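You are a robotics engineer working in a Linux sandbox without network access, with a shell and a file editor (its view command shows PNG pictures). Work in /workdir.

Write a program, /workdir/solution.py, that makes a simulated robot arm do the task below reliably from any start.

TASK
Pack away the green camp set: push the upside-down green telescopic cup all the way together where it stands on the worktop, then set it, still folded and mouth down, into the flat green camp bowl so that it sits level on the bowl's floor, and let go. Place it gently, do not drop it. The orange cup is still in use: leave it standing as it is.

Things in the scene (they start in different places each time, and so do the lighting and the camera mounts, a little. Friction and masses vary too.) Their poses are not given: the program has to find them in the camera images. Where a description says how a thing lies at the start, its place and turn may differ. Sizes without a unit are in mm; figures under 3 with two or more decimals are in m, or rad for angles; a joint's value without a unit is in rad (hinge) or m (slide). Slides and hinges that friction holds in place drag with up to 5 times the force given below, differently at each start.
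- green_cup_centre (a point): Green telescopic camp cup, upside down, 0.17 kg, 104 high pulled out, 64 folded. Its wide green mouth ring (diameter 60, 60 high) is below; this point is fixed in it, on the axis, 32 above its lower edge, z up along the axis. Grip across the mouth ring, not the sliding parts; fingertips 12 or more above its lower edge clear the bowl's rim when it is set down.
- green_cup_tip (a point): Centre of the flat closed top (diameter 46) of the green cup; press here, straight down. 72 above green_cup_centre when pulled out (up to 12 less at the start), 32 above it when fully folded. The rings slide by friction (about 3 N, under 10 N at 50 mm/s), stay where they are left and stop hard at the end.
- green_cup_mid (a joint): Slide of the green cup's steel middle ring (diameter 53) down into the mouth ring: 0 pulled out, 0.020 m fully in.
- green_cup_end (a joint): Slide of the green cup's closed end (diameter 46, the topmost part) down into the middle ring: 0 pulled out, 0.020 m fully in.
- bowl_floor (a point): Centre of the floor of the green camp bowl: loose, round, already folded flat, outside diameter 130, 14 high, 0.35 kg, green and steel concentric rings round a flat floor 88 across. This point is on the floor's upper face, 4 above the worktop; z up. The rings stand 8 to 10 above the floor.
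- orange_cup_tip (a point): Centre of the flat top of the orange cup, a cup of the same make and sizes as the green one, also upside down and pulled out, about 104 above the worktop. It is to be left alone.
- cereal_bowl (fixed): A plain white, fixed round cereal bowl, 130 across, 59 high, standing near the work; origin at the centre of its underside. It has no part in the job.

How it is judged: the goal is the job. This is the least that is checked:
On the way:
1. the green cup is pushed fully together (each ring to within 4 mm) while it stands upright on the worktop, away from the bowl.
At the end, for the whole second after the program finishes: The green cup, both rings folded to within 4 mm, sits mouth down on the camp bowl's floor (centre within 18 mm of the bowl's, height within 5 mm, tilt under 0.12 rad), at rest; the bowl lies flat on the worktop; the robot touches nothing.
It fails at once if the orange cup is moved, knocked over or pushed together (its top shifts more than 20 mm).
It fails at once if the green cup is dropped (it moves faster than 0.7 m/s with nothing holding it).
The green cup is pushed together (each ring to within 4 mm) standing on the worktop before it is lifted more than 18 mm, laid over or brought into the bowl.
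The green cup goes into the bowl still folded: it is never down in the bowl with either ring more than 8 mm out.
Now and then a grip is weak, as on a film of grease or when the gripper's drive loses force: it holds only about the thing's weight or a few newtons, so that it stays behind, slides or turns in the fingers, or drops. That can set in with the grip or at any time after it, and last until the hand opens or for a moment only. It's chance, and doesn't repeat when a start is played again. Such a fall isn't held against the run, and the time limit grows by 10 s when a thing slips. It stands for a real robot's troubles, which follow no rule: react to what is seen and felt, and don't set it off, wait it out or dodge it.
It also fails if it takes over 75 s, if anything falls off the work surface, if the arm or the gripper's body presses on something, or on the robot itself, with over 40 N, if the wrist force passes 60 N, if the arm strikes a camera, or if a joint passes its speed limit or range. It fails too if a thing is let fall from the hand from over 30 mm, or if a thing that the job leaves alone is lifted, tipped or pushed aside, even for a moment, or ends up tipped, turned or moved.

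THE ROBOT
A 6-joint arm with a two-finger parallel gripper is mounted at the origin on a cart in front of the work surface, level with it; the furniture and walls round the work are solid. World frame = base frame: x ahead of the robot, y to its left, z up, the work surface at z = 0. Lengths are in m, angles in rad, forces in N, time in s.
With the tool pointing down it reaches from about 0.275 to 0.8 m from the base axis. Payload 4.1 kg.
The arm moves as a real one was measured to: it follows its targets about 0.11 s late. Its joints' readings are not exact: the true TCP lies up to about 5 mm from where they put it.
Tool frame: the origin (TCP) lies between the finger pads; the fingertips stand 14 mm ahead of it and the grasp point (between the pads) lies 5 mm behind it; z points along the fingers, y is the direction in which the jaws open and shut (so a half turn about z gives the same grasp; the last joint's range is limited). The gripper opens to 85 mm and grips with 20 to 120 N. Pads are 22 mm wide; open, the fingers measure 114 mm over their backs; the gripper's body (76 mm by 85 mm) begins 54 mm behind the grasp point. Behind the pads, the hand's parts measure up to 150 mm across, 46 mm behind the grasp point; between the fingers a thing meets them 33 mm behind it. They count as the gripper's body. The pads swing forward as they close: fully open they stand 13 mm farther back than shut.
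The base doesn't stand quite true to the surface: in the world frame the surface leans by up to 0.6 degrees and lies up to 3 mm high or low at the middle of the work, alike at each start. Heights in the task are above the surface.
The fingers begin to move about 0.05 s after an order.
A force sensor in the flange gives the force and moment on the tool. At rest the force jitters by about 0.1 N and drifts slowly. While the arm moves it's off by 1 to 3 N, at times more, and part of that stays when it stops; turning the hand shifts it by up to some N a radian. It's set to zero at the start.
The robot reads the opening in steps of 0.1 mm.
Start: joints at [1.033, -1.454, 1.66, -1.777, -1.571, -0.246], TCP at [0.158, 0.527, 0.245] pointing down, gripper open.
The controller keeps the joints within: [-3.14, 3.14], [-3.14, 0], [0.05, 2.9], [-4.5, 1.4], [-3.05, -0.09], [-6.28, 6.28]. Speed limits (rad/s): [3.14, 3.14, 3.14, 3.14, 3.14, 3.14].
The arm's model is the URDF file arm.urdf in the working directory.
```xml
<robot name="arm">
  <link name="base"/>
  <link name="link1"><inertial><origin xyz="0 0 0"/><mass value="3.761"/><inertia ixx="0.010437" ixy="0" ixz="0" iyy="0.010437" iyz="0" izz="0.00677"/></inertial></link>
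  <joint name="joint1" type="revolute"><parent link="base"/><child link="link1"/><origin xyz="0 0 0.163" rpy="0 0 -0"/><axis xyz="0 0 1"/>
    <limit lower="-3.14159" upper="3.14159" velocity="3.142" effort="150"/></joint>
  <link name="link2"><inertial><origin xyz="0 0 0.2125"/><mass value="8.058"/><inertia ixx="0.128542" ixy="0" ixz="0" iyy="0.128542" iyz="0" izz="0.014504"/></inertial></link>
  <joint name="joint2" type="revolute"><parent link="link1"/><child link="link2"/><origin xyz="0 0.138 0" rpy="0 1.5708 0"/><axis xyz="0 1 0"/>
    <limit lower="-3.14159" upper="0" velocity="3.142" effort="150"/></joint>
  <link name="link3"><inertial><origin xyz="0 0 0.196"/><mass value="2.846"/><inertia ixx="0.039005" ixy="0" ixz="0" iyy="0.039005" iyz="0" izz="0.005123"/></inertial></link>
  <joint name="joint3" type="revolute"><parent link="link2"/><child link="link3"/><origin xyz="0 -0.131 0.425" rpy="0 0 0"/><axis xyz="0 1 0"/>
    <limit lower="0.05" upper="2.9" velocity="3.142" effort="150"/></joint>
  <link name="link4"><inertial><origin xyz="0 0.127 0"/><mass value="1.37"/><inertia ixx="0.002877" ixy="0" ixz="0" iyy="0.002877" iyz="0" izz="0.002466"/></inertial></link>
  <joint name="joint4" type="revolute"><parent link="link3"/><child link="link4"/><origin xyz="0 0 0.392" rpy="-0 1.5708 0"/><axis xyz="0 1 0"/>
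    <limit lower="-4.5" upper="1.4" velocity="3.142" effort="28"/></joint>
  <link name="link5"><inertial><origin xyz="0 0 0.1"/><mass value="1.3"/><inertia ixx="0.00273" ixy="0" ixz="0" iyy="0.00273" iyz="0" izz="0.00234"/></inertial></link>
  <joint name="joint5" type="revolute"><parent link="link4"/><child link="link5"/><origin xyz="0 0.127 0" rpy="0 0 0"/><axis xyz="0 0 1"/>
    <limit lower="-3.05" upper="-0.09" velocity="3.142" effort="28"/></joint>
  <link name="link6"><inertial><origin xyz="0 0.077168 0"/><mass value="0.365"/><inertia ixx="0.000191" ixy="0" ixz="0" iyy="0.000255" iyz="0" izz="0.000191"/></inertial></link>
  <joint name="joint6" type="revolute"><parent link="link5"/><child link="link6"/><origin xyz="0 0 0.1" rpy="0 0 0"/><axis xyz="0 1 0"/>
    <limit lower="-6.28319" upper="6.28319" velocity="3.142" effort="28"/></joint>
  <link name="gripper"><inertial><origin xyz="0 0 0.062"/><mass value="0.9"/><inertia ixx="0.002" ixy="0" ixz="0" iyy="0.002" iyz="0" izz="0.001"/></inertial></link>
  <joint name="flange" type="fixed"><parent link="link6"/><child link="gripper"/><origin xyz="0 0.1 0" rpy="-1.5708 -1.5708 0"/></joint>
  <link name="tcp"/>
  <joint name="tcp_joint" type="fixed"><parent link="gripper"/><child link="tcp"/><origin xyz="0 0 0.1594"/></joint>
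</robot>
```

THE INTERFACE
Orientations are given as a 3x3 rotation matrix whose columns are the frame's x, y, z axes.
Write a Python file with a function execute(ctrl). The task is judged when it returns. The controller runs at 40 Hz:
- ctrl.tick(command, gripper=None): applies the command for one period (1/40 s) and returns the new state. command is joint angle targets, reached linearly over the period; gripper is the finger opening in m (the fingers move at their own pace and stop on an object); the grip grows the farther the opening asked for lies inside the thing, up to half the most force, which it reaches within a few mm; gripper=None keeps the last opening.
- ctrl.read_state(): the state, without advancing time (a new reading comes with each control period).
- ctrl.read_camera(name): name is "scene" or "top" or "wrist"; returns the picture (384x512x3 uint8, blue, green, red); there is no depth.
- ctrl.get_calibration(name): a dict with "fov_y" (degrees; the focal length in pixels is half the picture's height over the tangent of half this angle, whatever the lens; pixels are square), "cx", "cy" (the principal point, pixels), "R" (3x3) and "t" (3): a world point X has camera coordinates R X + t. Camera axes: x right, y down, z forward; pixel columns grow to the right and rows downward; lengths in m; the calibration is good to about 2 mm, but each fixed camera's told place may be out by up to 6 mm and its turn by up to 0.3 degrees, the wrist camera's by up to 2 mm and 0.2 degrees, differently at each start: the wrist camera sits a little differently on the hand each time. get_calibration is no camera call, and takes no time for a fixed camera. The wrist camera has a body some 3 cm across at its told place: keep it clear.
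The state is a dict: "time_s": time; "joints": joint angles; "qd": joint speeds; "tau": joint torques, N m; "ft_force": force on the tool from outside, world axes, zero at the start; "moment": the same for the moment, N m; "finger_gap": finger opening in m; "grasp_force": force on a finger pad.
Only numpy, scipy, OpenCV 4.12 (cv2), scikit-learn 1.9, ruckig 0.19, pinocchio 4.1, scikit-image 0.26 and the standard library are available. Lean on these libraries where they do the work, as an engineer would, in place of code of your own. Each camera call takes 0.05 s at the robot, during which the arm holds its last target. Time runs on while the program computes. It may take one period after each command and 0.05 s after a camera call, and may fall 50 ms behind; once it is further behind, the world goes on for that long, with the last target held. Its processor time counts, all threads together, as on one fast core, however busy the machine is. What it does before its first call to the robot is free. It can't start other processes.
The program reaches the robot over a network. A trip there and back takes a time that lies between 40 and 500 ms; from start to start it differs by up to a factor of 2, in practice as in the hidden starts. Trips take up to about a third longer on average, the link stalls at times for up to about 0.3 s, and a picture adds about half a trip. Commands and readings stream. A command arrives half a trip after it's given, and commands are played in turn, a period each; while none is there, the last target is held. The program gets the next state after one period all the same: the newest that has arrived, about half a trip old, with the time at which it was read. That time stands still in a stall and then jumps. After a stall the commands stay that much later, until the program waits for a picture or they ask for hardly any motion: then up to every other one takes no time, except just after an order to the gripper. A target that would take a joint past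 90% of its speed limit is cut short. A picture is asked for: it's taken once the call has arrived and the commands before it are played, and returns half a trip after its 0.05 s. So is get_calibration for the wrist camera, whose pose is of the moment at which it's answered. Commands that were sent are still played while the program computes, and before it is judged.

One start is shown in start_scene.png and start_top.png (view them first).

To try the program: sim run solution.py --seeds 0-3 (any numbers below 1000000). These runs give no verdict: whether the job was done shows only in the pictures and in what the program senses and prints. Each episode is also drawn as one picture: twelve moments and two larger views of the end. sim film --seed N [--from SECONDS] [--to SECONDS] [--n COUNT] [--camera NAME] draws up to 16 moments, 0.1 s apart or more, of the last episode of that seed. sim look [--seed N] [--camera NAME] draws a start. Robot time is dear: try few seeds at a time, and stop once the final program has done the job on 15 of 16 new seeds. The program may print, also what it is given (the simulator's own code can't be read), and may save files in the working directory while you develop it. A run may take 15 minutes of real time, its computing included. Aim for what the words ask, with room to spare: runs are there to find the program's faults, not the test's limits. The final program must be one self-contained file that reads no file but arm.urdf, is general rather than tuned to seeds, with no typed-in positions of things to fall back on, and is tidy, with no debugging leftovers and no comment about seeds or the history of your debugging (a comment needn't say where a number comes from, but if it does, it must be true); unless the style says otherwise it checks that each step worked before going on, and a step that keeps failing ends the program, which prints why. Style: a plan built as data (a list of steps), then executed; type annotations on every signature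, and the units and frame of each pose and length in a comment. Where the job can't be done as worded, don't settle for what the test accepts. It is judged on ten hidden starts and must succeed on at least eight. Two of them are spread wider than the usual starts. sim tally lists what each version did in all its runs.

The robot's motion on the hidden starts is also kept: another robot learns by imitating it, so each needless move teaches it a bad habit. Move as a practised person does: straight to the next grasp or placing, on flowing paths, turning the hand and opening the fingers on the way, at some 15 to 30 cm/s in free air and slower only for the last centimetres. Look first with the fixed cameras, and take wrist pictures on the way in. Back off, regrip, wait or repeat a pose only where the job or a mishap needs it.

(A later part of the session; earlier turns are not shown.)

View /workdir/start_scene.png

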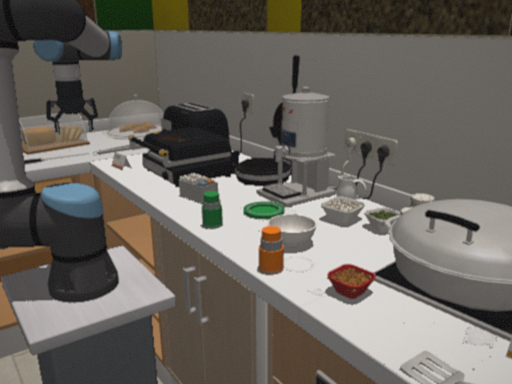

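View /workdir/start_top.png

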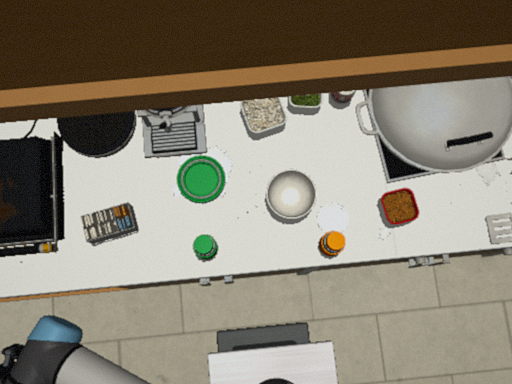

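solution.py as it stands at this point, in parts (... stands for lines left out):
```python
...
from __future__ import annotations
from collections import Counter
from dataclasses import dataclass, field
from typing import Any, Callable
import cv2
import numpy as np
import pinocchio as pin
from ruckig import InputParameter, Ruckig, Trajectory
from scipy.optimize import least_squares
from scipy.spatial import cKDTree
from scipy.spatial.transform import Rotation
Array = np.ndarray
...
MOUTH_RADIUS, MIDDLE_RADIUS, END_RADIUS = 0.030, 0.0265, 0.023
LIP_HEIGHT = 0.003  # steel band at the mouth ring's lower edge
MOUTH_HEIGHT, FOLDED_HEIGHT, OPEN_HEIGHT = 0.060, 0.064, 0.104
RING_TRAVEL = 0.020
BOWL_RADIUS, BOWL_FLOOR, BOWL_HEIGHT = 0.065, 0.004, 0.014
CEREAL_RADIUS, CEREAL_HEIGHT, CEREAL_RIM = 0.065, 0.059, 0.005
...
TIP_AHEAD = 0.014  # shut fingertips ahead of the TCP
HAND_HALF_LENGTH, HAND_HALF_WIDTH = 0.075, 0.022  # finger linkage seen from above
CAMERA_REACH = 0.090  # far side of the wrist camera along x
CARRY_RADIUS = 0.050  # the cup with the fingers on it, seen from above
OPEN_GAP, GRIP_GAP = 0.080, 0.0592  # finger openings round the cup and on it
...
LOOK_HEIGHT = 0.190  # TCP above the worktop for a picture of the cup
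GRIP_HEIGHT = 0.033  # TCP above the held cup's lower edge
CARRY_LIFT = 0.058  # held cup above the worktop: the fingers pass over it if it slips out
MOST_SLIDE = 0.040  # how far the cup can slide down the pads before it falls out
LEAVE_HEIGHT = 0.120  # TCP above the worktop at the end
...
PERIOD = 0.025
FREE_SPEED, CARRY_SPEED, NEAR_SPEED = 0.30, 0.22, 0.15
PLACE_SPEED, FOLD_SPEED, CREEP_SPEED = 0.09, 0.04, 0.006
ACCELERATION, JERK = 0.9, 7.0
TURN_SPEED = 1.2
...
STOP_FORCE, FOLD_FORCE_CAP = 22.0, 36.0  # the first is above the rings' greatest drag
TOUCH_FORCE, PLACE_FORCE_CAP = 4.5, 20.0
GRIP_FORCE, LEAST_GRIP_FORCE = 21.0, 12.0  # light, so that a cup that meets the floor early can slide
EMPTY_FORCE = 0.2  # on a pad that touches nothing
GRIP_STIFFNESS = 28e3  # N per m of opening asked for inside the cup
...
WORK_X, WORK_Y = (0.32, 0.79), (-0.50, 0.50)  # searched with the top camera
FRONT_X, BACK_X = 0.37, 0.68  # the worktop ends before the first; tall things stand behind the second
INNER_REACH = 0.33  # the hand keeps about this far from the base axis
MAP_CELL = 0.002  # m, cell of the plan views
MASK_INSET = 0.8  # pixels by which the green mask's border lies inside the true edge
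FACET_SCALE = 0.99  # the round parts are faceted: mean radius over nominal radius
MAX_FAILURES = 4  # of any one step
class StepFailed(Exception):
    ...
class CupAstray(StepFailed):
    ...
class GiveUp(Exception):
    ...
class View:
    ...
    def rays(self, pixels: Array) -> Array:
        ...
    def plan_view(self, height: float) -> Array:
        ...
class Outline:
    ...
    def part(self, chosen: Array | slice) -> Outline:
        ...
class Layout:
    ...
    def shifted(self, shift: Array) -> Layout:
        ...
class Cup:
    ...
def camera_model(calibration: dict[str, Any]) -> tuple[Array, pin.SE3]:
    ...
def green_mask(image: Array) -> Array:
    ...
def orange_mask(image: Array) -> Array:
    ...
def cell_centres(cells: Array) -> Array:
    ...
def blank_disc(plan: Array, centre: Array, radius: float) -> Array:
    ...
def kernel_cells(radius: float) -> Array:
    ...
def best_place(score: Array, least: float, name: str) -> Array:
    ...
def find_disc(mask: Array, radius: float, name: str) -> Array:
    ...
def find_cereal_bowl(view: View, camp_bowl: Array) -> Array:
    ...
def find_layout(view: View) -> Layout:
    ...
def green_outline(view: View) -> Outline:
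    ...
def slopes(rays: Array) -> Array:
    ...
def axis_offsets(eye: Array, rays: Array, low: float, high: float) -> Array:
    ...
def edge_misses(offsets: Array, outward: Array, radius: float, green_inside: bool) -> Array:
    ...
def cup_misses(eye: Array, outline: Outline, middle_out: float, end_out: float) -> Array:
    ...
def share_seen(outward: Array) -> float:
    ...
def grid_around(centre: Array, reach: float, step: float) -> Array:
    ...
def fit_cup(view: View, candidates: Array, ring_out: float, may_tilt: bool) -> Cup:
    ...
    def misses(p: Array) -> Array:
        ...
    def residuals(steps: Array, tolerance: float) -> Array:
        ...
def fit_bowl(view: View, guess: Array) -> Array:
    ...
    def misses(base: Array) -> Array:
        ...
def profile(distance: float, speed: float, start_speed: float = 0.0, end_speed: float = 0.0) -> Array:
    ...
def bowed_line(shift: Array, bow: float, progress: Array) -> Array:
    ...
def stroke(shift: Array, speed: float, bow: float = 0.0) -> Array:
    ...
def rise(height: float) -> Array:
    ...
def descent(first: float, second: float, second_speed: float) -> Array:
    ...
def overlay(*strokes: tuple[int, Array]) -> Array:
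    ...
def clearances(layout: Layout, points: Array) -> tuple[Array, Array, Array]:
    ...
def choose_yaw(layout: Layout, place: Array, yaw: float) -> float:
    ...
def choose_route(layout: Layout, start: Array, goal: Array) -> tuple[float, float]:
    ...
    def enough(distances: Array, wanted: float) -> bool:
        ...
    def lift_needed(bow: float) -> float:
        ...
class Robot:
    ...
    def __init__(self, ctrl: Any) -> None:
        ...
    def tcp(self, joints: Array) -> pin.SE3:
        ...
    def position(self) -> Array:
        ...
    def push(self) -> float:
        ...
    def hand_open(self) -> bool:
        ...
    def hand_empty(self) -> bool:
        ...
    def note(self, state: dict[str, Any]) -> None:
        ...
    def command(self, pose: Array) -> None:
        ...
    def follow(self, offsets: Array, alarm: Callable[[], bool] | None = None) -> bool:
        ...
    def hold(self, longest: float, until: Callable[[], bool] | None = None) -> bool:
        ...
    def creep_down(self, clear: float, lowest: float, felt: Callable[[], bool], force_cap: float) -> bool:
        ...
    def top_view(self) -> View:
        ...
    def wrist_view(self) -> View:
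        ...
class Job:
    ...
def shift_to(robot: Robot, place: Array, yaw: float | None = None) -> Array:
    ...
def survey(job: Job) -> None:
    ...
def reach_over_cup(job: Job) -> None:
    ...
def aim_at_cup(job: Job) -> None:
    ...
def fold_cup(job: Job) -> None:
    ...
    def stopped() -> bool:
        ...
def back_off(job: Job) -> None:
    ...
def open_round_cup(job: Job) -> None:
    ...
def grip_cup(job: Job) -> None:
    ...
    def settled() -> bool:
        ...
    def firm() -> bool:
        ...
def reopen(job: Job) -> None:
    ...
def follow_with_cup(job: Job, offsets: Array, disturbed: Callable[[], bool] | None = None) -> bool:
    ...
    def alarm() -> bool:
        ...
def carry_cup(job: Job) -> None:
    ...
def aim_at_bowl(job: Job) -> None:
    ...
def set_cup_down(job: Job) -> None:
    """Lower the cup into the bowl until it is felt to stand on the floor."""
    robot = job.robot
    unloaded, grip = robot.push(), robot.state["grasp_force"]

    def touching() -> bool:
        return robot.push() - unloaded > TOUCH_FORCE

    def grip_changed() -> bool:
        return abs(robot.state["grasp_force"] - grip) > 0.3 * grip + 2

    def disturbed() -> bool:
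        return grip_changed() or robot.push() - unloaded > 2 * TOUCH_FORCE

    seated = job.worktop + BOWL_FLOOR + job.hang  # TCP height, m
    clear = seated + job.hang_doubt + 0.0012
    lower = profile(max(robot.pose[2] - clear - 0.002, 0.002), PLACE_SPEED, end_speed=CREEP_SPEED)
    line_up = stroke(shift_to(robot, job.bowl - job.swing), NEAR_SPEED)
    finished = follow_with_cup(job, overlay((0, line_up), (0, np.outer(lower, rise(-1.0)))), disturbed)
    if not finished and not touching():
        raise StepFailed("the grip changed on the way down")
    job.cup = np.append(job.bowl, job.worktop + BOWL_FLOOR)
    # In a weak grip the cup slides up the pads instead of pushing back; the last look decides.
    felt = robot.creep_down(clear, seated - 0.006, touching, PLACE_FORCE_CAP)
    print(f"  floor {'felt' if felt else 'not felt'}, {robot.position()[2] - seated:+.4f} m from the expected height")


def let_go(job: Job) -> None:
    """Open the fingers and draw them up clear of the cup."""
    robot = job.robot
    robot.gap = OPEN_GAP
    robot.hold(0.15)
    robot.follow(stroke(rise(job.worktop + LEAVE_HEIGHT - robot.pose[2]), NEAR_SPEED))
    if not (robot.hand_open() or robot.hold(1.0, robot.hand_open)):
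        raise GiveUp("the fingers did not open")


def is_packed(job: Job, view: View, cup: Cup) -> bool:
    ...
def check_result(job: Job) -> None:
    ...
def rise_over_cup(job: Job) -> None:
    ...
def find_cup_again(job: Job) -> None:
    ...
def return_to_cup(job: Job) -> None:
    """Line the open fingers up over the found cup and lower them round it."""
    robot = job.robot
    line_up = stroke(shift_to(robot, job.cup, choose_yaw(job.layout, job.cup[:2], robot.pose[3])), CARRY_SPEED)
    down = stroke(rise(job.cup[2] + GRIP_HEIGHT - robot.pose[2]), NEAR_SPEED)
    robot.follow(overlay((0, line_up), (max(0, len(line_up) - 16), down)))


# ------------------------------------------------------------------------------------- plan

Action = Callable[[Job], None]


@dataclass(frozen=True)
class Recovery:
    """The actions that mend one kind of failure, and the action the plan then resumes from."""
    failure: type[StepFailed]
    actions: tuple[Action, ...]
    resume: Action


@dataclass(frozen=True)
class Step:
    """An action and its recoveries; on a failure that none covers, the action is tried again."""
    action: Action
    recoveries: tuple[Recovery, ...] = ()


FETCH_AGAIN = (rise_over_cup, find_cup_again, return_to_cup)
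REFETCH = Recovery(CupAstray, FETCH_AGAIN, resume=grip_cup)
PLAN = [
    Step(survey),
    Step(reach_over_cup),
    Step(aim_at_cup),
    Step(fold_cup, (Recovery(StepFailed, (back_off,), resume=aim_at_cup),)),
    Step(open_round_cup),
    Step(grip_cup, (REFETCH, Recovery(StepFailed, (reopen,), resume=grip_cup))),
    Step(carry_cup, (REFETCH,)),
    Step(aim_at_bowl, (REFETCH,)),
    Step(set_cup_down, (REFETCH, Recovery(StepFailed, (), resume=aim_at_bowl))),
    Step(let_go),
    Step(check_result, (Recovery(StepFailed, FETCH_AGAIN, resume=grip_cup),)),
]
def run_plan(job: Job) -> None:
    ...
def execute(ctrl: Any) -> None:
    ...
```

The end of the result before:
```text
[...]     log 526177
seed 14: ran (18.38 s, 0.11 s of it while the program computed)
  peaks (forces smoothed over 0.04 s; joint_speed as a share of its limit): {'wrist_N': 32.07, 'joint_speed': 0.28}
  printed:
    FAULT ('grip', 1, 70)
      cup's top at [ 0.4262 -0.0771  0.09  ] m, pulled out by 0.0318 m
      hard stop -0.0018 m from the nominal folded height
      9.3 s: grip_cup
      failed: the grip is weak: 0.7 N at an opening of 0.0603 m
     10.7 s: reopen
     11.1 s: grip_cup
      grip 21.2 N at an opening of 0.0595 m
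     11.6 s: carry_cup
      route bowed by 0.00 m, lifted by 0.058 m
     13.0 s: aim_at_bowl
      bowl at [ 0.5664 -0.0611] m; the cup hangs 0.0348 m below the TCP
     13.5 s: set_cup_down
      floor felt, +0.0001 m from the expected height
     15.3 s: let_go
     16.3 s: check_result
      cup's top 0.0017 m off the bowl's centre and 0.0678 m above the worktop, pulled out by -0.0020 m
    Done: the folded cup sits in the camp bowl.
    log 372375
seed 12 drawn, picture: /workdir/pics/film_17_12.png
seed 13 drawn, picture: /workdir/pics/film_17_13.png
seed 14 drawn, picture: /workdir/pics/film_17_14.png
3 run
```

```bash
cd /workdir; python - <<'E'
s=open('solution.py').read()
def R(a,b):
    global s
    assert s.count(a)==1,a
    s=s.replace(a,b)
R('''    def grip_changed() -> bool:
        return abs(robot.state["grasp_force"] - grip) > 0.3 * grip + 2

    def disturbed() -> bool:
        return grip_changed() or robot.push() - unloaded > 2 * TOUCH_FORCE
''','''    def disturbed() -> bool:
        return abs(robot.state["grasp_force"] - grip) > 0.3 * grip + 2 or robot.push() - unloaded > 2 * TOUCH_FORCE
''')
R('''    finished = follow_with_cup(job, overlay((0, line_up), (0, np.outer(lower, rise(-1.0)))), disturbed)
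    if not finished and not touching():
        raise StepFailed("the grip changed on the way down")
''','''    if not follow_with_cup(job, overlay((0, line_up), (0, np.outer(lower, rise(-1.0)))), disturbed):
        raise StepFailed("the cup shifted in the fingers or met the bowl early")
''')
R('''def let_go(''','''def ease_up(job: Job) -> None:
    """Take the load off a cup that may be pressing on the bowl."""
    job.robot.follow(stroke(rise(0.006), NEAR_SPEED))


def let_go(''')
R("Recovery(StepFailed, (), resume=aim_at_bowl)","Recovery(StepFailed, (ease_up,), resume=aim_at_bowl)")
R('''FETCH_AGAIN = (''','''FETCH_AGAIN = (''')
open('solution.py','w').write(s)
E
cat solution.py; awk 'length>120' solution.py; python -m pyflakes solution.py 2>&1 | head
```

```text
"""Fold the green telescopic cup where it stands, then set it into the green camp bowl.

Units are m, rad, N and s. Points are in the world (robot base) frame unless a comment says
otherwise. The hand always points down, so a hand pose is [x, y, z, yaw]: the TCP in the world
frame, and the heading of the tool's x axis (the wrist camera's side) about world z.
"""
from __future__ import annotations

from collections import Counter
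from dataclasses import dataclass, field
from typing import Any, Callable

import cv2
import numpy as np
import pinocchio as pin
from ruckig import InputParameter, Ruckig, Trajectory
from scipy.optimize import least_squares
from scipy.spatial import cKDTree
from scipy.spatial.transform import Rotation

Array = np.ndarray
cv2.setNumThreads(1)

# The things: lengths in m, heights above each thing's own underside.
MOUTH_RADIUS, MIDDLE_RADIUS, END_RADIUS = 0.030, 0.0265, 0.023
LIP_HEIGHT = 0.003  # steel band at the mouth ring's lower edge
MOUTH_HEIGHT, FOLDED_HEIGHT, OPEN_HEIGHT = 0.060, 0.064, 0.104
RING_TRAVEL = 0.020
BOWL_RADIUS, BOWL_FLOOR, BOWL_HEIGHT = 0.065, 0.004, 0.014
CEREAL_RADIUS, CEREAL_HEIGHT, CEREAL_RIM = 0.065, 0.059, 0.005

# The hand: lengths in m, tool frame.
TIP_AHEAD = 0.014  # shut fingertips ahead of the TCP
HAND_HALF_LENGTH, HAND_HALF_WIDTH = 0.075, 0.022  # finger linkage seen from above
CAMERA_REACH = 0.090  # far side of the wrist camera along x
CARRY_RADIUS = 0.050  # the cup with the fingers on it, seen from above
OPEN_GAP, GRIP_GAP = 0.080, 0.0592  # finger openings round the cup and on it

# Heights in m.
LOOK_HEIGHT = 0.190  # TCP above the worktop for a picture of the cup
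GRIP_HEIGHT = 0.033  # TCP above the held cup's lower edge
CARRY_LIFT = 0.058  # held cup above the worktop: the fingers pass over it if it slips out
MOST_SLIDE = 0.040  # how far the cup can slide down the pads before it falls out
LEAVE_HEIGHT = 0.120  # TCP above the worktop at the end

# Motion: s, m/s, m/s^2, m/s^3, rad/s.
PERIOD = 0.025
FREE_SPEED, CARRY_SPEED, NEAR_SPEED = 0.30, 0.22, 0.15
PLACE_SPEED, FOLD_SPEED, CREEP_SPEED = 0.09, 0.04, 0.006
ACCELERATION, JERK = 0.9, 7.0
TURN_SPEED = 1.2

# Forces in N.
STOP_FORCE, FOLD_FORCE_CAP = 22.0, 36.0  # the first is above the rings' greatest drag
TOUCH_FORCE, PLACE_FORCE_CAP = 4.5, 20.0
GRIP_FORCE, LEAST_GRIP_FORCE = 21.0, 12.0  # light, so that a cup that meets the floor early can slide
EMPTY_FORCE = 0.2  # on a pad that touches nothing
GRIP_STIFFNESS = 28e3  # N per m of opening asked for inside the cup

# Bounds of the work: world frame, m.
WORK_X, WORK_Y = (0.32, 0.79), (-0.50, 0.50)  # searched with the top camera
FRONT_X, BACK_X = 0.37, 0.68  # the worktop ends before the first; tall things stand behind the second
INNER_REACH = 0.33  # the hand keeps about this far from the base axis

MAP_CELL = 0.002  # m, cell of the plan views
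MASK_INSET = 0.8  # pixels by which the green mask's border lies inside the true edge
FACET_SCALE = 0.99  # the round parts are faceted: mean radius over nominal radius
MAX_FAILURES = 4  # of any one step


class StepFailed(Exception):
    """A step's check did not hold; the message says why."""


class CupAstray(StepFailed):
    """The cup is out of the hand and not where it should be."""


class GiveUp(Exception):
    """The job cannot go on; the message says why."""


# ---------------------------------------------------------------------------------- vision

@dataclass(frozen=True)
class View:
    """A picture and the camera that took it."""
    image: Array  # BGR
    intrinsics: Array  # 3x3, pixels
    pose: pin.SE3  # camera in the world frame, m

    def rays(self, pixels: Array) -> Array:
        """World directions through pixels (column, row)."""
        homogeneous = np.column_stack([pixels, np.ones(len(pixels))])
        return homogeneous @ np.linalg.inv(self.intrinsics).T @ self.pose.rotation.T

    def plan_view(self, height: float) -> Array:
        """The picture on the plane z = height (m) over the work area: rows x, columns y."""
        cell_to_world = np.array([[0, MAP_CELL, WORK_X[0]], [MAP_CELL, 0, WORK_Y[0]], [0, 0, height]])
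        cell_to_world[:, 2] -= self.pose.translation
        size = (round(np.ptp(WORK_Y) / MAP_CELL), round(np.ptp(WORK_X) / MAP_CELL))
        return cv2.warpPerspective(self.image, self.intrinsics @ self.pose.rotation.T @ cell_to_world, size,
                                   flags=cv2.INTER_LINEAR | cv2.WARP_INVERSE_MAP,
                                   borderMode=cv2.BORDER_REPLICATE)


@dataclass(frozen=True)
class Outline:
    """Points on the borders of the green patches in a picture."""
    rays: Array  # Nx3, their directions from the camera
    outward: Array  # N, level unit directions (x + iy) from green to not green

    def part(self, chosen: Array | slice) -> Outline:
        """Some of the points."""
        return Outline(self.rays[chosen], self.outward[chosen])


@dataclass(frozen=True)
class Layout:
    """Where things stand: world xy, m."""
    cup: Array
    bowl: Array
    orange: Array
    cereal: Array
    clutter: Array  # Nx2, points on the outlines of everything else

    def shifted(self, shift: Array) -> Layout:
        """The same layout moved as a whole (world xy, m)."""
        return Layout(*(points + shift for points in (self.cup, self.bowl, self.orange, self.cereal, self.clutter)))


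@dataclass(frozen=True)
class Cup:
    """The green cup as seen by the wrist camera."""
    top: Array  # centre of the closed end, world frame, m
    base: Array  # centre of the lower edge, world frame, m
    lowest: float  # world z of the lowest point of its lower edge, m
    pulled_out: float  # both rings together, m


def camera_model(calibration: dict[str, Any]) -> tuple[Array, pin.SE3]:
    """Intrinsics (pixels) and the camera's pose in the world frame (m)."""
    focal = 192 / np.tan(np.radians(calibration["fov_y"]) / 2)
    intrinsics = np.array([[focal, 0, calibration["cx"]], [0, focal, calibration["cy"]], [0, 0, 1]])
    return intrinsics, pin.SE3(np.array(calibration["R"]), np.array(calibration["t"])).inverse()


def green_mask(image: Array) -> Array:
    """Camp-set green, in light or in shadow."""
    blue, green, red = cv2.split(cv2.GaussianBlur(image.astype(np.float32), (0, 0), 0.8))
    return green - np.maximum(blue, red) > 4 + 0.16 * green


def orange_mask(image: Array) -> Array:
    """Strong reds, oranges and yellows."""
    blue, green, red = cv2.split(image.astype(np.float32))
    return (red > green) & (red - blue > 8 + 0.3 * red)


def cell_centres(cells: Array) -> Array:
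    """World xy (m) of plan-view cells (row, column)."""
    return np.asarray(cells) * MAP_CELL + (WORK_X[0], WORK_Y[0])


def blank_disc(plan: Array, centre: Array, radius: float) -> Array:
    """A copy of a plan-view map with a disc (world xy and radius, m) set to zero."""
    row, column = np.round((centre - cell_centres([0, 0])) / MAP_CELL).astype(int)
    return cv2.circle(plan.astype(np.float32), (int(column), int(row)), round(radius / MAP_CELL), 0, -1)


def kernel_cells(radius: float) -> Array:
    """Offsets (row + i column, m) of the cells of a square plan-view kernel reaching radius (m)."""
    reach = round(radius / MAP_CELL)
    rows, columns = np.mgrid[-reach:reach + 1, -reach:reach + 1] * MAP_CELL
    return rows + 1j * columns


def best_place(score: Array, least: float, name: str) -> Array:
    """World xy (m) of a plan-view score's peak, which must reach least."""
    if score.max() < least:
        raise StepFailed(f"the top camera does not show the {name}")
    return cell_centres(np.unravel_index(score.argmax(), score.shape))


def find_disc(mask: Array, radius: float, name: str) -> Array:
    """World xy (m) of the patch in a plan-view mask most like a lone disc of this radius (m)."""
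    distance = np.abs(kernel_cells(radius + 0.025))
    inside, around = distance <= radius, (distance > radius + 0.010) & (distance <= radius + 0.025)
    kernel = inside / inside.sum() - 2 * around / around.sum()
    return best_place(cv2.filter2D(mask.astype(np.float32), -1, kernel), 0.3, name)


def find_cereal_bowl(view: View, camp_bowl: Array) -> Array:
    """World xy (m) of the cereal bowl, found away from the camp bowl (world xy, m).

    Its inner wall darkens outwards, then brightens into the rim all the way round; shadows do not.
    """
    down, across = np.gradient(cv2.GaussianBlur(view.plan_view(CEREAL_HEIGHT).mean(axis=2), (0, 0), 0.6))
    strength = np.hypot(down, across) + 3  # faint and strong edges count nearly alike
    cells = kernel_cells(CEREAL_RADIUS)
    past_wall = np.abs(cells) - (CEREAL_RADIUS - CEREAL_RIM)
    rim, wall = np.abs(past_wall) < MAP_CELL, np.abs(past_wall + 0.014) < 0.010
    kernel = (rim / rim.sum() - wall / wall.sum()) * np.exp(1j * np.angle(cells))
    score = cv2.filter2D(down / strength, -1, kernel.real) + cv2.filter2D(across / strength, -1, kernel.imag)
    return best_place(blank_disc(score, camp_bowl, BOWL_RADIUS), 0.2, "cereal bowl")


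def find_layout(view: View) -> Layout:
    """Find everything in the top camera's picture."""
    bowl = find_disc(green_mask(view.plan_view(BOWL_HEIGHT / 2)), BOWL_RADIUS, "camp bowl")
    # The bowl is blanked where the camera's slant puts it in the plane of the cups.
    eye = view.pose.translation
    bowl_at_cups = bowl + (eye[:2] - bowl) * (FOLDED_HEIGHT - BOWL_HEIGHT / 2) / eye[2]
    cups = view.plan_view(FOLDED_HEIGHT)
    cup = find_disc(blank_disc(green_mask(cups), bowl_at_cups, BOWL_RADIUS + 0.002), MOUTH_RADIUS, "green cup")
    orange = find_disc(orange_mask(cups), MOUTH_RADIUS, "orange cup")
    outlines = cv2.Canny(cv2.GaussianBlur(cups, (0, 0), 1.2), 60, 140)
    outlines = blank_disc(outlines, bowl_at_cups, BOWL_RADIUS + 0.012)
    outlines = blank_disc(outlines, cup, MOUTH_RADIUS + 0.020)
    clutter = cell_centres(np.argwhere(outlines > 0))
    return Layout(cup, bowl, orange, find_cereal_bowl(view, bowl), clutter[clutter[:, 0] > FRONT_X])


def green_outline(view: View) -> Outline:
    """The borders of the green patches in a picture."""
    mask = cv2.medianBlur(green_mask(view.image).astype(np.uint8), 3)
    contours = [c[::3, 0] for c in cv2.findContours(mask, cv2.RETR_LIST, cv2.CHAIN_APPROX_NONE)[0] if len(c) > 50]
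    pixels = np.vstack(contours + [np.empty((0, 2), int)])
    pixels = pixels[np.all((pixels > 0) & (pixels < np.array(mask.shape[::-1]) - 1), axis=1)]
    if len(pixels) < 30:
        raise StepFailed("the wrist camera shows nothing green")
    smooth = cv2.GaussianBlur(mask.astype(np.float32), (0, 0), 1.2)
    normals = -np.column_stack([cv2.Sobel(smooth, -1, dx, 1 - dx)[pixels[:, 1], pixels[:, 0]] for dx in (1, 0)])
    normals /= np.linalg.norm(normals, axis=1, keepdims=True) + 1e-9
    rays = view.rays(pixels + MASK_INSET * normals)
    outward = slopes(view.rays(pixels + (MASK_INSET + 1) * normals)) - slopes(rays)
    return Outline(rays, np.exp(1j * np.angle(outward)))


def slopes(rays: Array) -> Array:
    """Sideways run (x + iy) of downward rays per unit of drop."""
    return (rays[:, 0] + 1j * rays[:, 1]) / -rays[:, 2]


def axis_offsets(eye: Array, rays: Array, low: float, high: float) -> Array:
    """Each ray's nearest approach (x + iy, m) to the z axis between two heights (m).

    eye (..., 3) is the camera's place (m) and rays (N, 3) its directions, in the thing's own frame.
    """
    slope = slopes(rays)
    foot, above = (eye[..., 0] + 1j * eye[..., 1])[..., None], eye[..., 2, None]
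    drop = np.clip(-(foot * slope.conj()).real / (np.abs(slope) ** 2 + 1e-12), above - high, above - low)
    return foot + slope * drop


def edge_misses(offsets: Array, outward: Array, radius: float, green_inside: bool) -> Array:
    """By how much (m) outline points miss a round part's edge; far if the green is on the wrong side."""
    distances = np.abs(offsets)
    facing = (offsets * outward.conj()).real * (1 if green_inside else -1) > 0.5 * distances
    return np.where(facing, np.abs(distances - FACET_SCALE * radius), 0.02)


def cup_misses(eye: Array, outline: Outline, middle_out: float, end_out: float) -> Array:
    """Misses (m) of the mouth ring, middle ring and end, slid out this far (m); all in the cup's frame."""
    middle_top = (MOUTH_HEIGHT + FOLDED_HEIGHT) / 2 + middle_out
    parts = ((MOUTH_RADIUS, LIP_HEIGHT, MOUTH_HEIGHT, True), (MIDDLE_RADIUS, MOUTH_HEIGHT, middle_top, False),
             (END_RADIUS, middle_top, FOLDED_HEIGHT + middle_out + end_out, True))
    return np.array([edge_misses(axis_offsets(eye, outline.rays, low, high), outline.outward, radius, green)
                     for radius, low, high, green in parts])


def share_seen(outward: Array) -> float:
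    """The share of a full turn that outline points facing these ways (x + iy) cover."""
    return len(np.unique(np.floor(np.angle(outward) / (2 * np.pi) * 12))) / 12


def grid_around(centre: Array, reach: float, step: float) -> Array:
    """Points on a level square grid round centre (world frame; all m)."""
    line = np.arange(-reach, reach + step / 2, step)
    return centre + np.stack(np.meshgrid(line, line, [0.0]), axis=-1).reshape(-1, 3)


def fit_cup(view: View, candidates: Array, ring_out: float, may_tilt: bool) -> Cup:
    """Fit the cup to the green outlines, from the best of the candidate bases (world frame, m).

    ring_out (m) is how far each ring is expected to stand out.
    """
    eye, outline = view.pose.translation, green_outline(view)
    sample = outline.part(slice(None, None, 1 + len(outline.rays) // 200))
    fits = np.exp(-(cup_misses(eye - candidates, sample, ring_out, ring_out) / 0.0025) ** 2).sum(axis=-1)
    guess = candidates[((1, 1, 2) @ fits).argmax()]
    outline = outline.part(cup_misses(eye - guess, outline, ring_out, ring_out).min(axis=0) < 0.010)

    # Unknowns: base xyz (world frame, m), the two rings' travel (m), tilt about x and y (rad).
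    start = np.array([*guess, ring_out, ring_out, 0.0, 0.0])
    spread = np.array([0.02, 0.02, 0.008, 0.004, 0.004] + 2 * [0.1 if may_tilt else 0.002])

    def misses(p: Array) -> Array:
        turn = Rotation.from_rotvec([p[5], p[6], 0.0]).as_matrix()
        return cup_misses((eye - p[:3]) @ turn, Outline(outline.rays @ turn, outline.outward), p[3], p[4])

    def residuals(steps: Array, tolerance: float) -> Array:
        return np.append(np.sqrt(np.log1p((misses(start + steps * spread).min(axis=0) / tolerance) ** 2)), steps)

    steps = np.zeros(len(start))
    for tolerance in (0.002, 0.0007):
        steps = least_squares(residuals, steps, args=(tolerance,), max_nfev=20, ftol=1e-4).x
    p = start + steps * spread
    on_part = misses(p) < 0.001
    if share_seen(outline.outward[on_part[2]]) < 0.65 or share_seen(outline.outward[on_part[1]]) < 0.25:
        raise StepFailed("the wrist camera shows no standing green cup")
    axis, pulled_out = Rotation.from_rotvec([p[5], p[6], 0.0]).apply([0.0, 0.0, 1.0]), p[3] + p[4]
    return Cup(top=p[:3] + (FOLDED_HEIGHT + pulled_out) * axis, base=p[:3],
< truncated lines 314-518 >
...f.pose[2] - min(clear, height - force_cap * give), 0.0, CREEP_SPEED * PERIOD)
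            self.command(self.pose + rise(-step))
        return False

    def top_view(self) -> View:
        """A picture from the fixed top camera."""
        return View(self.ctrl.read_camera("top"), *camera_model(self.ctrl.get_calibration("top")))

    def wrist_view(self) -> View:
        """A picture from the wrist camera, once the arm has caught up with its target."""
        self.hold(0.1)
        image = self.ctrl.read_camera("wrist")
        self.note(self.ctrl.read_state())
        return View(image, self.wrist_intrinsics, self.tcp(self.state["joints"]) * self.wrist_mount)


# ------------------------------------------------------------------------------------ steps

@dataclass
class Job:
    """What is known so far: world frame, m."""
    robot: Robot
    layout: Layout = field(init=False)
    cup: Array = field(init=False)  # centre of the cup's lower edge, where it was last known to be
    bowl: Array = field(init=False)  # xy of the camp bowl's centre
    ring_out: float = 0.85 * RING_TRAVEL  # how far each ring is thought to stand out
    worktop: float = 0.0  # z of the worktop as the arm's readings have it
    hang: float = GRIP_HEIGHT  # the held cup's lowest point below the TCP
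    hang_doubt: float = 0.0  # how much lower than that it may reach
    swing: Array = field(init=False)  # xy from the TCP to the centre of the held cup's lower edge
    done: bool = False


def shift_to(robot: Robot, place: Array, yaw: float | None = None) -> Array:
    """The level pose shift that puts the hand over place (world xy, m), at heading yaw (rad) if given."""
    return np.array([*(place[:2] - robot.pose[:2]), 0.0, 0.0 if yaw is None else yaw - robot.pose[3]])


def survey(job: Job) -> None:
    """Find the things with the top camera."""
    job.layout = find_layout(job.robot.top_view())
    job.cup, job.bowl = np.append(job.layout.cup, 0.0), job.layout.bowl


def reach_over_cup(job: Job) -> None:
    """Go above the cup, turning the hand and shutting the fingers on the way."""
    robot = job.robot
    robot.gap = 0.0
    shift = shift_to(robot, job.cup, choose_yaw(job.layout, job.cup[:2], robot.pose[3]))
    nearest = np.linalg.norm(np.linspace(robot.pose[:2], job.cup[:2]), axis=1).min()
    bow = max(0.0, INNER_REACH - nearest) * np.sign(-shift[1])
    robot.follow(stroke(shift + rise(LOOK_HEIGHT - robot.pose[2]), FREE_SPEED, bow))


def aim_at_cup(job: Job) -> None:
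    """Pin the cup down with the wrist camera, and carry the correction over to the other things."""
    cup = fit_cup(job.robot.wrist_view(), grid_around(job.cup, 0.030, 0.003), job.ring_out, may_tilt=False)
    print(f"  cup's top at {np.round(cup.top, 4)} m, pulled out by {cup.pulled_out:.4f} m")
    job.layout = job.layout.shifted(cup.top[:2] - job.layout.cup)
    job.cup, job.bowl = np.append(job.layout.cup, 0.0), job.layout.bowl


def fold_cup(job: Job) -> None:
    """Press the cup's top down with the shut fingertips until the rings stop hard."""
    robot = job.robot
    unloaded = robot.push()

    def stopped() -> bool:
        return robot.push() - unloaded > STOP_FORCE

    above, folded = OPEN_HEIGHT + TIP_AHEAD + 0.005, FOLDED_HEIGHT + TIP_AHEAD  # TCP heights, m
    press = descent(robot.pose[2] - above, above - folded - 0.0045, FOLD_SPEED)
    robot.follow(overlay((0, stroke(shift_to(robot, job.cup), NEAR_SPEED)), (0, press)), stopped)
    if not robot.creep_down(folded + 0.0025, folded - 0.010, stopped, FOLD_FORCE_CAP):
        raise StepFailed("no hard stop was felt")
    excess = robot.position()[2] - folded
    print(f"  hard stop {excess:+.4f} m from the nominal folded height")
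    if excess > 0.007:
        job.ring_out = excess / 2
        raise StepFailed("the rings stopped short of the folded height")
    job.worktop = job.cup[2] = excess


def back_off(job: Job) -> None:
    """Go straight up to where the cup can be seen."""
    job.robot.follow(stroke(rise(LOOK_HEIGHT - job.robot.pose[2]), NEAR_SPEED))


def open_round_cup(job: Job) -> None:
    """Ease off the cup's top, spread the fingers and lower them round the mouth ring."""
    robot = job.robot
    eased = job.cup[2] + FOLDED_HEIGHT + TIP_AHEAD + 0.003  # TCP height, m
    open_at, lower_at = 6, 23  # periods: the fingers have spread past the cup before they come down
    path = overlay((0, stroke(rise(eased - robot.pose[2]), NEAR_SPEED)),
                   (lower_at, stroke(rise(job.cup[2] + GRIP_HEIGHT - eased), NEAR_SPEED)))
    robot.follow(path[:open_at])
    robot.gap = OPEN_GAP
    robot.follow(path[open_at:] - path[open_at - 1])


def grip_cup(job: Job) -> None:
    """Shut the fingers on the mouth ring and check that they hold it."""
    robot = job.robot
    robot.gap = GRIP_GAP

    def settled() -> bool:
        gaps = [state["finger_gap"] for state in robot.recent]
        return abs(gaps[-1] - 2 * MOUTH_RADIUS) < 0.004 and np.ptp(gaps) < 0.0003

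    def firm() -> bool:
        return robot.state["grasp_force"] > LEAST_GRIP_FORCE

    robot.hold(1.5, settled)
    if not firm():
        robot.gap -= (GRIP_FORCE - robot.state["grasp_force"]) / GRIP_STIFFNESS
        robot.hold(0.8, firm)
    grip = f"{robot.state['grasp_force']:.1f} N at an opening of {robot.state['finger_gap']:.4f} m"
    if robot.hand_empty():
        raise CupAstray("there is no cup between the fingers")
    if not firm():
        raise StepFailed(f"the grip is weak: {grip}")
    print(f"  grip {grip}")
    job.hang, job.swing = robot.pose[2] - job.cup[2], np.zeros(2)


def reopen(job: Job) -> None:
    """Open the fingers where they are."""
    job.robot.gap = OPEN_GAP
    if not job.robot.hold(1.5, job.robot.hand_open):
        raise StepFailed("the fingers did not open")


def follow_with_cup(job: Job, offsets: Array, disturbed: Callable[[], bool] | None = None) -> bool:
    """Follow pose offsets (world frame; m, rad), keeping track of the cup; return False if cut short."""
    robot = job.robot

    def alarm() -> bool:
        if robot.state["grasp_force"] >= EMPTY_FORCE:
            job.cup = np.append(robot.position()[:2], job.worktop)
        return robot.hand_empty() or (disturbed is not None and disturbed())

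    finished = robot.follow(offsets, alarm)
    if robot.hand_empty():
        raise CupAstray("the cup slipped out of the fingers")
    return finished


def carry_cup(job: Job) -> None:
    """Lift the cup and swing it over the bowl in one movement."""
    robot = job.robot
    bow, lift = choose_route(job.layout, robot.pose[:2], job.bowl)
    print(f"  route bowed by {bow:.2f} m, lifted by {lift:.3f} m")
    up = stroke(rise(job.worktop + lift + job.hang - robot.pose[2]), CARRY_SPEED)
    across = stroke(shift_to(robot, job.bowl, choose_yaw(job.layout, job.bowl, robot.pose[3])), CARRY_SPEED, bow)
    down = stroke(rise(CARRY_LIFT - lift), CARRY_SPEED)
    set_off = int(np.argmax(up[:, 2] > up[-1, 2] - 0.025))
    come_down = set_off + int(np.argmax(np.linalg.norm(across[:, :2] - across[-1, :2], axis=1) < 0.025))
    if not follow_with_cup(job, overlay((0, up), (set_off, across), (come_down, down))):
        raise StepFailed("the grip let up for a moment")


def aim_at_bowl(job: Job) -> None:
    """See where the bowl is, and how the cup now hangs in the fingers."""
    robot = job.robot
    view = robot.wrist_view()
    if robot.state["grasp_force"] < EMPTY_FORCE and robot.hold(0.4, robot.hand_empty):
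        raise CupAstray("the cup slipped out of the fingers")
    try:
        job.bowl = fit_bowl(view, np.append(job.bowl, job.worktop))
    except StepFailed as failure:
        print(f"  {failure}; keeping its place as seen before")
    bases = grid_around(robot.position() - (0, 0, job.hang), 0.003, 0.003)
    slides = np.outer(np.arange(-0.008, MOST_SLIDE, 0.002), (0, 0, -1))
    try:
        cup = fit_cup(view, (bases[:, None] + slides).reshape(-1, 3), 0.0, may_tilt=True)
        job.hang, job.hang_doubt = robot.position()[2] - cup.lowest, 0.0
        job.swing = (cup.base - robot.position())[:2]
    except StepFailed as failure:
        print(f"  {failure}; feeling for the bowl's floor from higher up")
        job.hang_doubt = MOST_SLIDE
    print(f"  bowl at {np.round(job.bowl, 4)} m; the cup hangs {job.hang:.4f} m below the TCP")


def set_cup_down(job: Job) -> None:
    """Lower the cup into the bowl until it is felt to stand on the floor."""
    robot = job.robot
    unloaded, grip = robot.push(), robot.state["grasp_force"]

    def touching() -> bool:
        return robot.push() - unloaded > TOUCH_FORCE

    def disturbed() -> bool:
        return abs(robot.state["grasp_force"] - grip) > 0.3 * grip + 2 or robot.push() - unloaded > 2 * TOUCH_FORCE

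    seated = job.worktop + BOWL_FLOOR + job.hang  # TCP height, m
    clear = seated + job.hang_doubt + 0.0012
    lower = profile(max(robot.pose[2] - clear - 0.002, 0.002), PLACE_SPEED, end_speed=CREEP_SPEED)
    line_up = stroke(shift_to(robot, job.bowl - job.swing), NEAR_SPEED)
    if not follow_with_cup(job, overlay((0, line_up), (0, np.outer(lower, rise(-1.0)))), disturbed):
        raise StepFailed("the cup shifted in the fingers or met the bowl early")
    job.cup = np.append(job.bowl, job.worktop + BOWL_FLOOR)
    # In a weak grip the cup slides up the pads instead of pushing back; the last look decides.
    felt = robot.creep_down(clear, seated - 0.006, touching, PLACE_FORCE_CAP)
    print(f"  floor {'felt' if felt else 'not felt'}, {robot.position()[2] - seated:+.4f} m from the expected height")


def ease_up(job: Job) -> None:
    """Take the load off a cup that may be pressing on the bowl."""
    job.robot.follow(stroke(rise(0.006), NEAR_SPEED))


def let_go(job: Job) -> None:
    """Open the fingers and draw them up clear of the cup."""
    robot = job.robot
    robot.gap = OPEN_GAP
    robot.hold(0.15)
    robot.follow(stroke(rise(job.worktop + LEAVE_HEIGHT - robot.pose[2]), NEAR_SPEED))
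    if not (robot.hand_open() or robot.hold(1.0, robot.hand_open)):
        raise GiveUp("the fingers did not open")


def is_packed(job: Job, view: View, cup: Cup) -> bool:
    """Whether the cup stands in the middle of the bowl, so near it that it cannot lean on the rings."""
    job.bowl = fit_bowl(view, np.append(job.bowl, job.worktop))
    off_centre = np.linalg.norm(cup.top[:2] - job.bowl)
    print(f"  cup's top {off_centre:.4f} m off the bowl's centre and {cup.top[2] - job.worktop:.4f} m "
          f"above the worktop, pulled out by {cup.pulled_out:.4f} m")
    if cup.pulled_out > 0.008:
        raise GiveUp("the cup has come unfolded")
    return bool(off_centre < 0.007)


def check_result(job: Job) -> None:
    """Look at the cup in the bowl."""
    view = job.robot.wrist_view()
    job.done = is_packed(job, view, fit_cup(view, grid_around(job.cup, 0.027, 0.003), 0.0, may_tilt=True))
    if not job.done:
        raise CupAstray("the cup is not in the middle of the bowl")


def rise_over_cup(job: Job) -> None:
    """Open the empty hand and go above where the cup was last."""
    robot = job.robot
    robot.gap = OPEN_GAP
    up = stroke(rise(LOOK_HEIGHT - robot.pose[2]), CARRY_SPEED)
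    robot.follow(overlay((4, up), (4 + len(up) // 2, stroke(shift_to(robot, job.cup), CARRY_SPEED))))


def find_cup_again(job: Job) -> None:
    """Search round where the cup was last; it may already be in its place."""
    view = job.robot.wrist_view()
    cup = fit_cup(view, grid_around(np.append(job.cup[:2], job.worktop + BOWL_FLOOR), 0.12, 0.004), 0.0, may_tilt=True)
    print(f"  cup's top at {np.round(cup.top, 4)} m")
    if np.linalg.norm(cup.top[:2] - job.layout.cereal) < CEREAL_RADIUS + MOUTH_RADIUS / 2:
        raise GiveUp("the cup has fallen into the cereal bowl, where the fingers have no room")
    job.cup = np.append(cup.top[:2], job.worktop)
    if np.linalg.norm(cup.top[:2] - job.bowl) < BOWL_RADIUS + MOUTH_RADIUS + 0.010:
        job.cup[2] = np.clip(cup.top[2] - FOLDED_HEIGHT, job.worktop + BOWL_FLOOR, job.worktop + BOWL_HEIGHT)
        job.done = is_packed(job, view, cup)


def return_to_cup(job: Job) -> None:
    """Line the open fingers up over the found cup and lower them round it."""
    robot = job.robot
    line_up = stroke(shift_to(robot, job.cup, choose_yaw(job.layout, job.cup[:2], robot.pose[3])), CARRY_SPEED)
    down = stroke(rise(job.cup[2] + GRIP_HEIGHT - robot.pose[2]), NEAR_SPEED)
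    robot.follow(overlay((0, line_up), (max(0, len(line_up) - 16), down)))


# ------------------------------------------------------------------------------------- plan

Action = Callable[[Job], None]


@dataclass(frozen=True)
class Recovery:
    """The actions that mend one kind of failure, and the action the plan then resumes from."""
    failure: type[StepFailed]
    actions: tuple[Action, ...]
    resume: Action


@dataclass(frozen=True)
class Step:
    """An action and its recoveries; on a failure that none covers, the action is tried again."""
    action: Action
    recoveries: tuple[Recovery, ...] = ()


FETCH_AGAIN = (rise_over_cup, find_cup_again, return_to_cup)
REFETCH = Recovery(CupAstray, FETCH_AGAIN, resume=grip_cup)
PLAN = [
    Step(survey),
    Step(reach_over_cup),
    Step(aim_at_cup),
    Step(fold_cup, (Recovery(StepFailed, (back_off,), resume=aim_at_cup),)),
    Step(open_round_cup),
    Step(grip_cup, (REFETCH, Recovery(StepFailed, (reopen,), resume=grip_cup))),
    Step(carry_cup, (REFETCH,)),
    Step(aim_at_bowl, (REFETCH,)),
    Step(set_cup_down, (REFETCH, Recovery(StepFailed, (ease_up,), resume=aim_at_bowl))),
    Step(let_go),
    Step(check_result, (Recovery(StepFailed, FETCH_AGAIN, resume=grip_cup),)),
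]


def run_plan(job: Job) -> None:
    """Work through the plan, mending what fails, until the job is seen to be done."""
    failures: Counter[str] = Counter()
    queue = list(PLAN)
    while not job.done:
        step = queue.pop(0)
        name = step.action.__name__
        print(f"{job.robot.state['time_s']:5.1f} s: {name}")
        try:
            step.action(job)
        except StepFailed as failure:
            print(f"  failed: {failure}")
            failures[name] += 1
            if failures[name] >= MAX_FAILURES:
                raise GiveUp(f"{name} failed {MAX_FAILURES} times, last because {failure}") from failure
            recovery = next((r for r in step.recoveries if isinstance(failure, r.failure)), None)
            if recovery is None:
                queue.insert(0, step)
            else:
                resume = [s.action for s in PLAN].index(recovery.resume)
                queue = [Step(action) for action in recovery.actions] + PLAN[resume:]


def execute(ctrl: Any) -> None:
    """Pack the green camp set away, or print why that failed."""
    try:
        run_plan(Job(Robot(ctrl)))
    except GiveUp as reason:
        print(f"Giving up: {reason}.")
    else:
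        print("Done: the folded cup sits in the camp bowl.")
```

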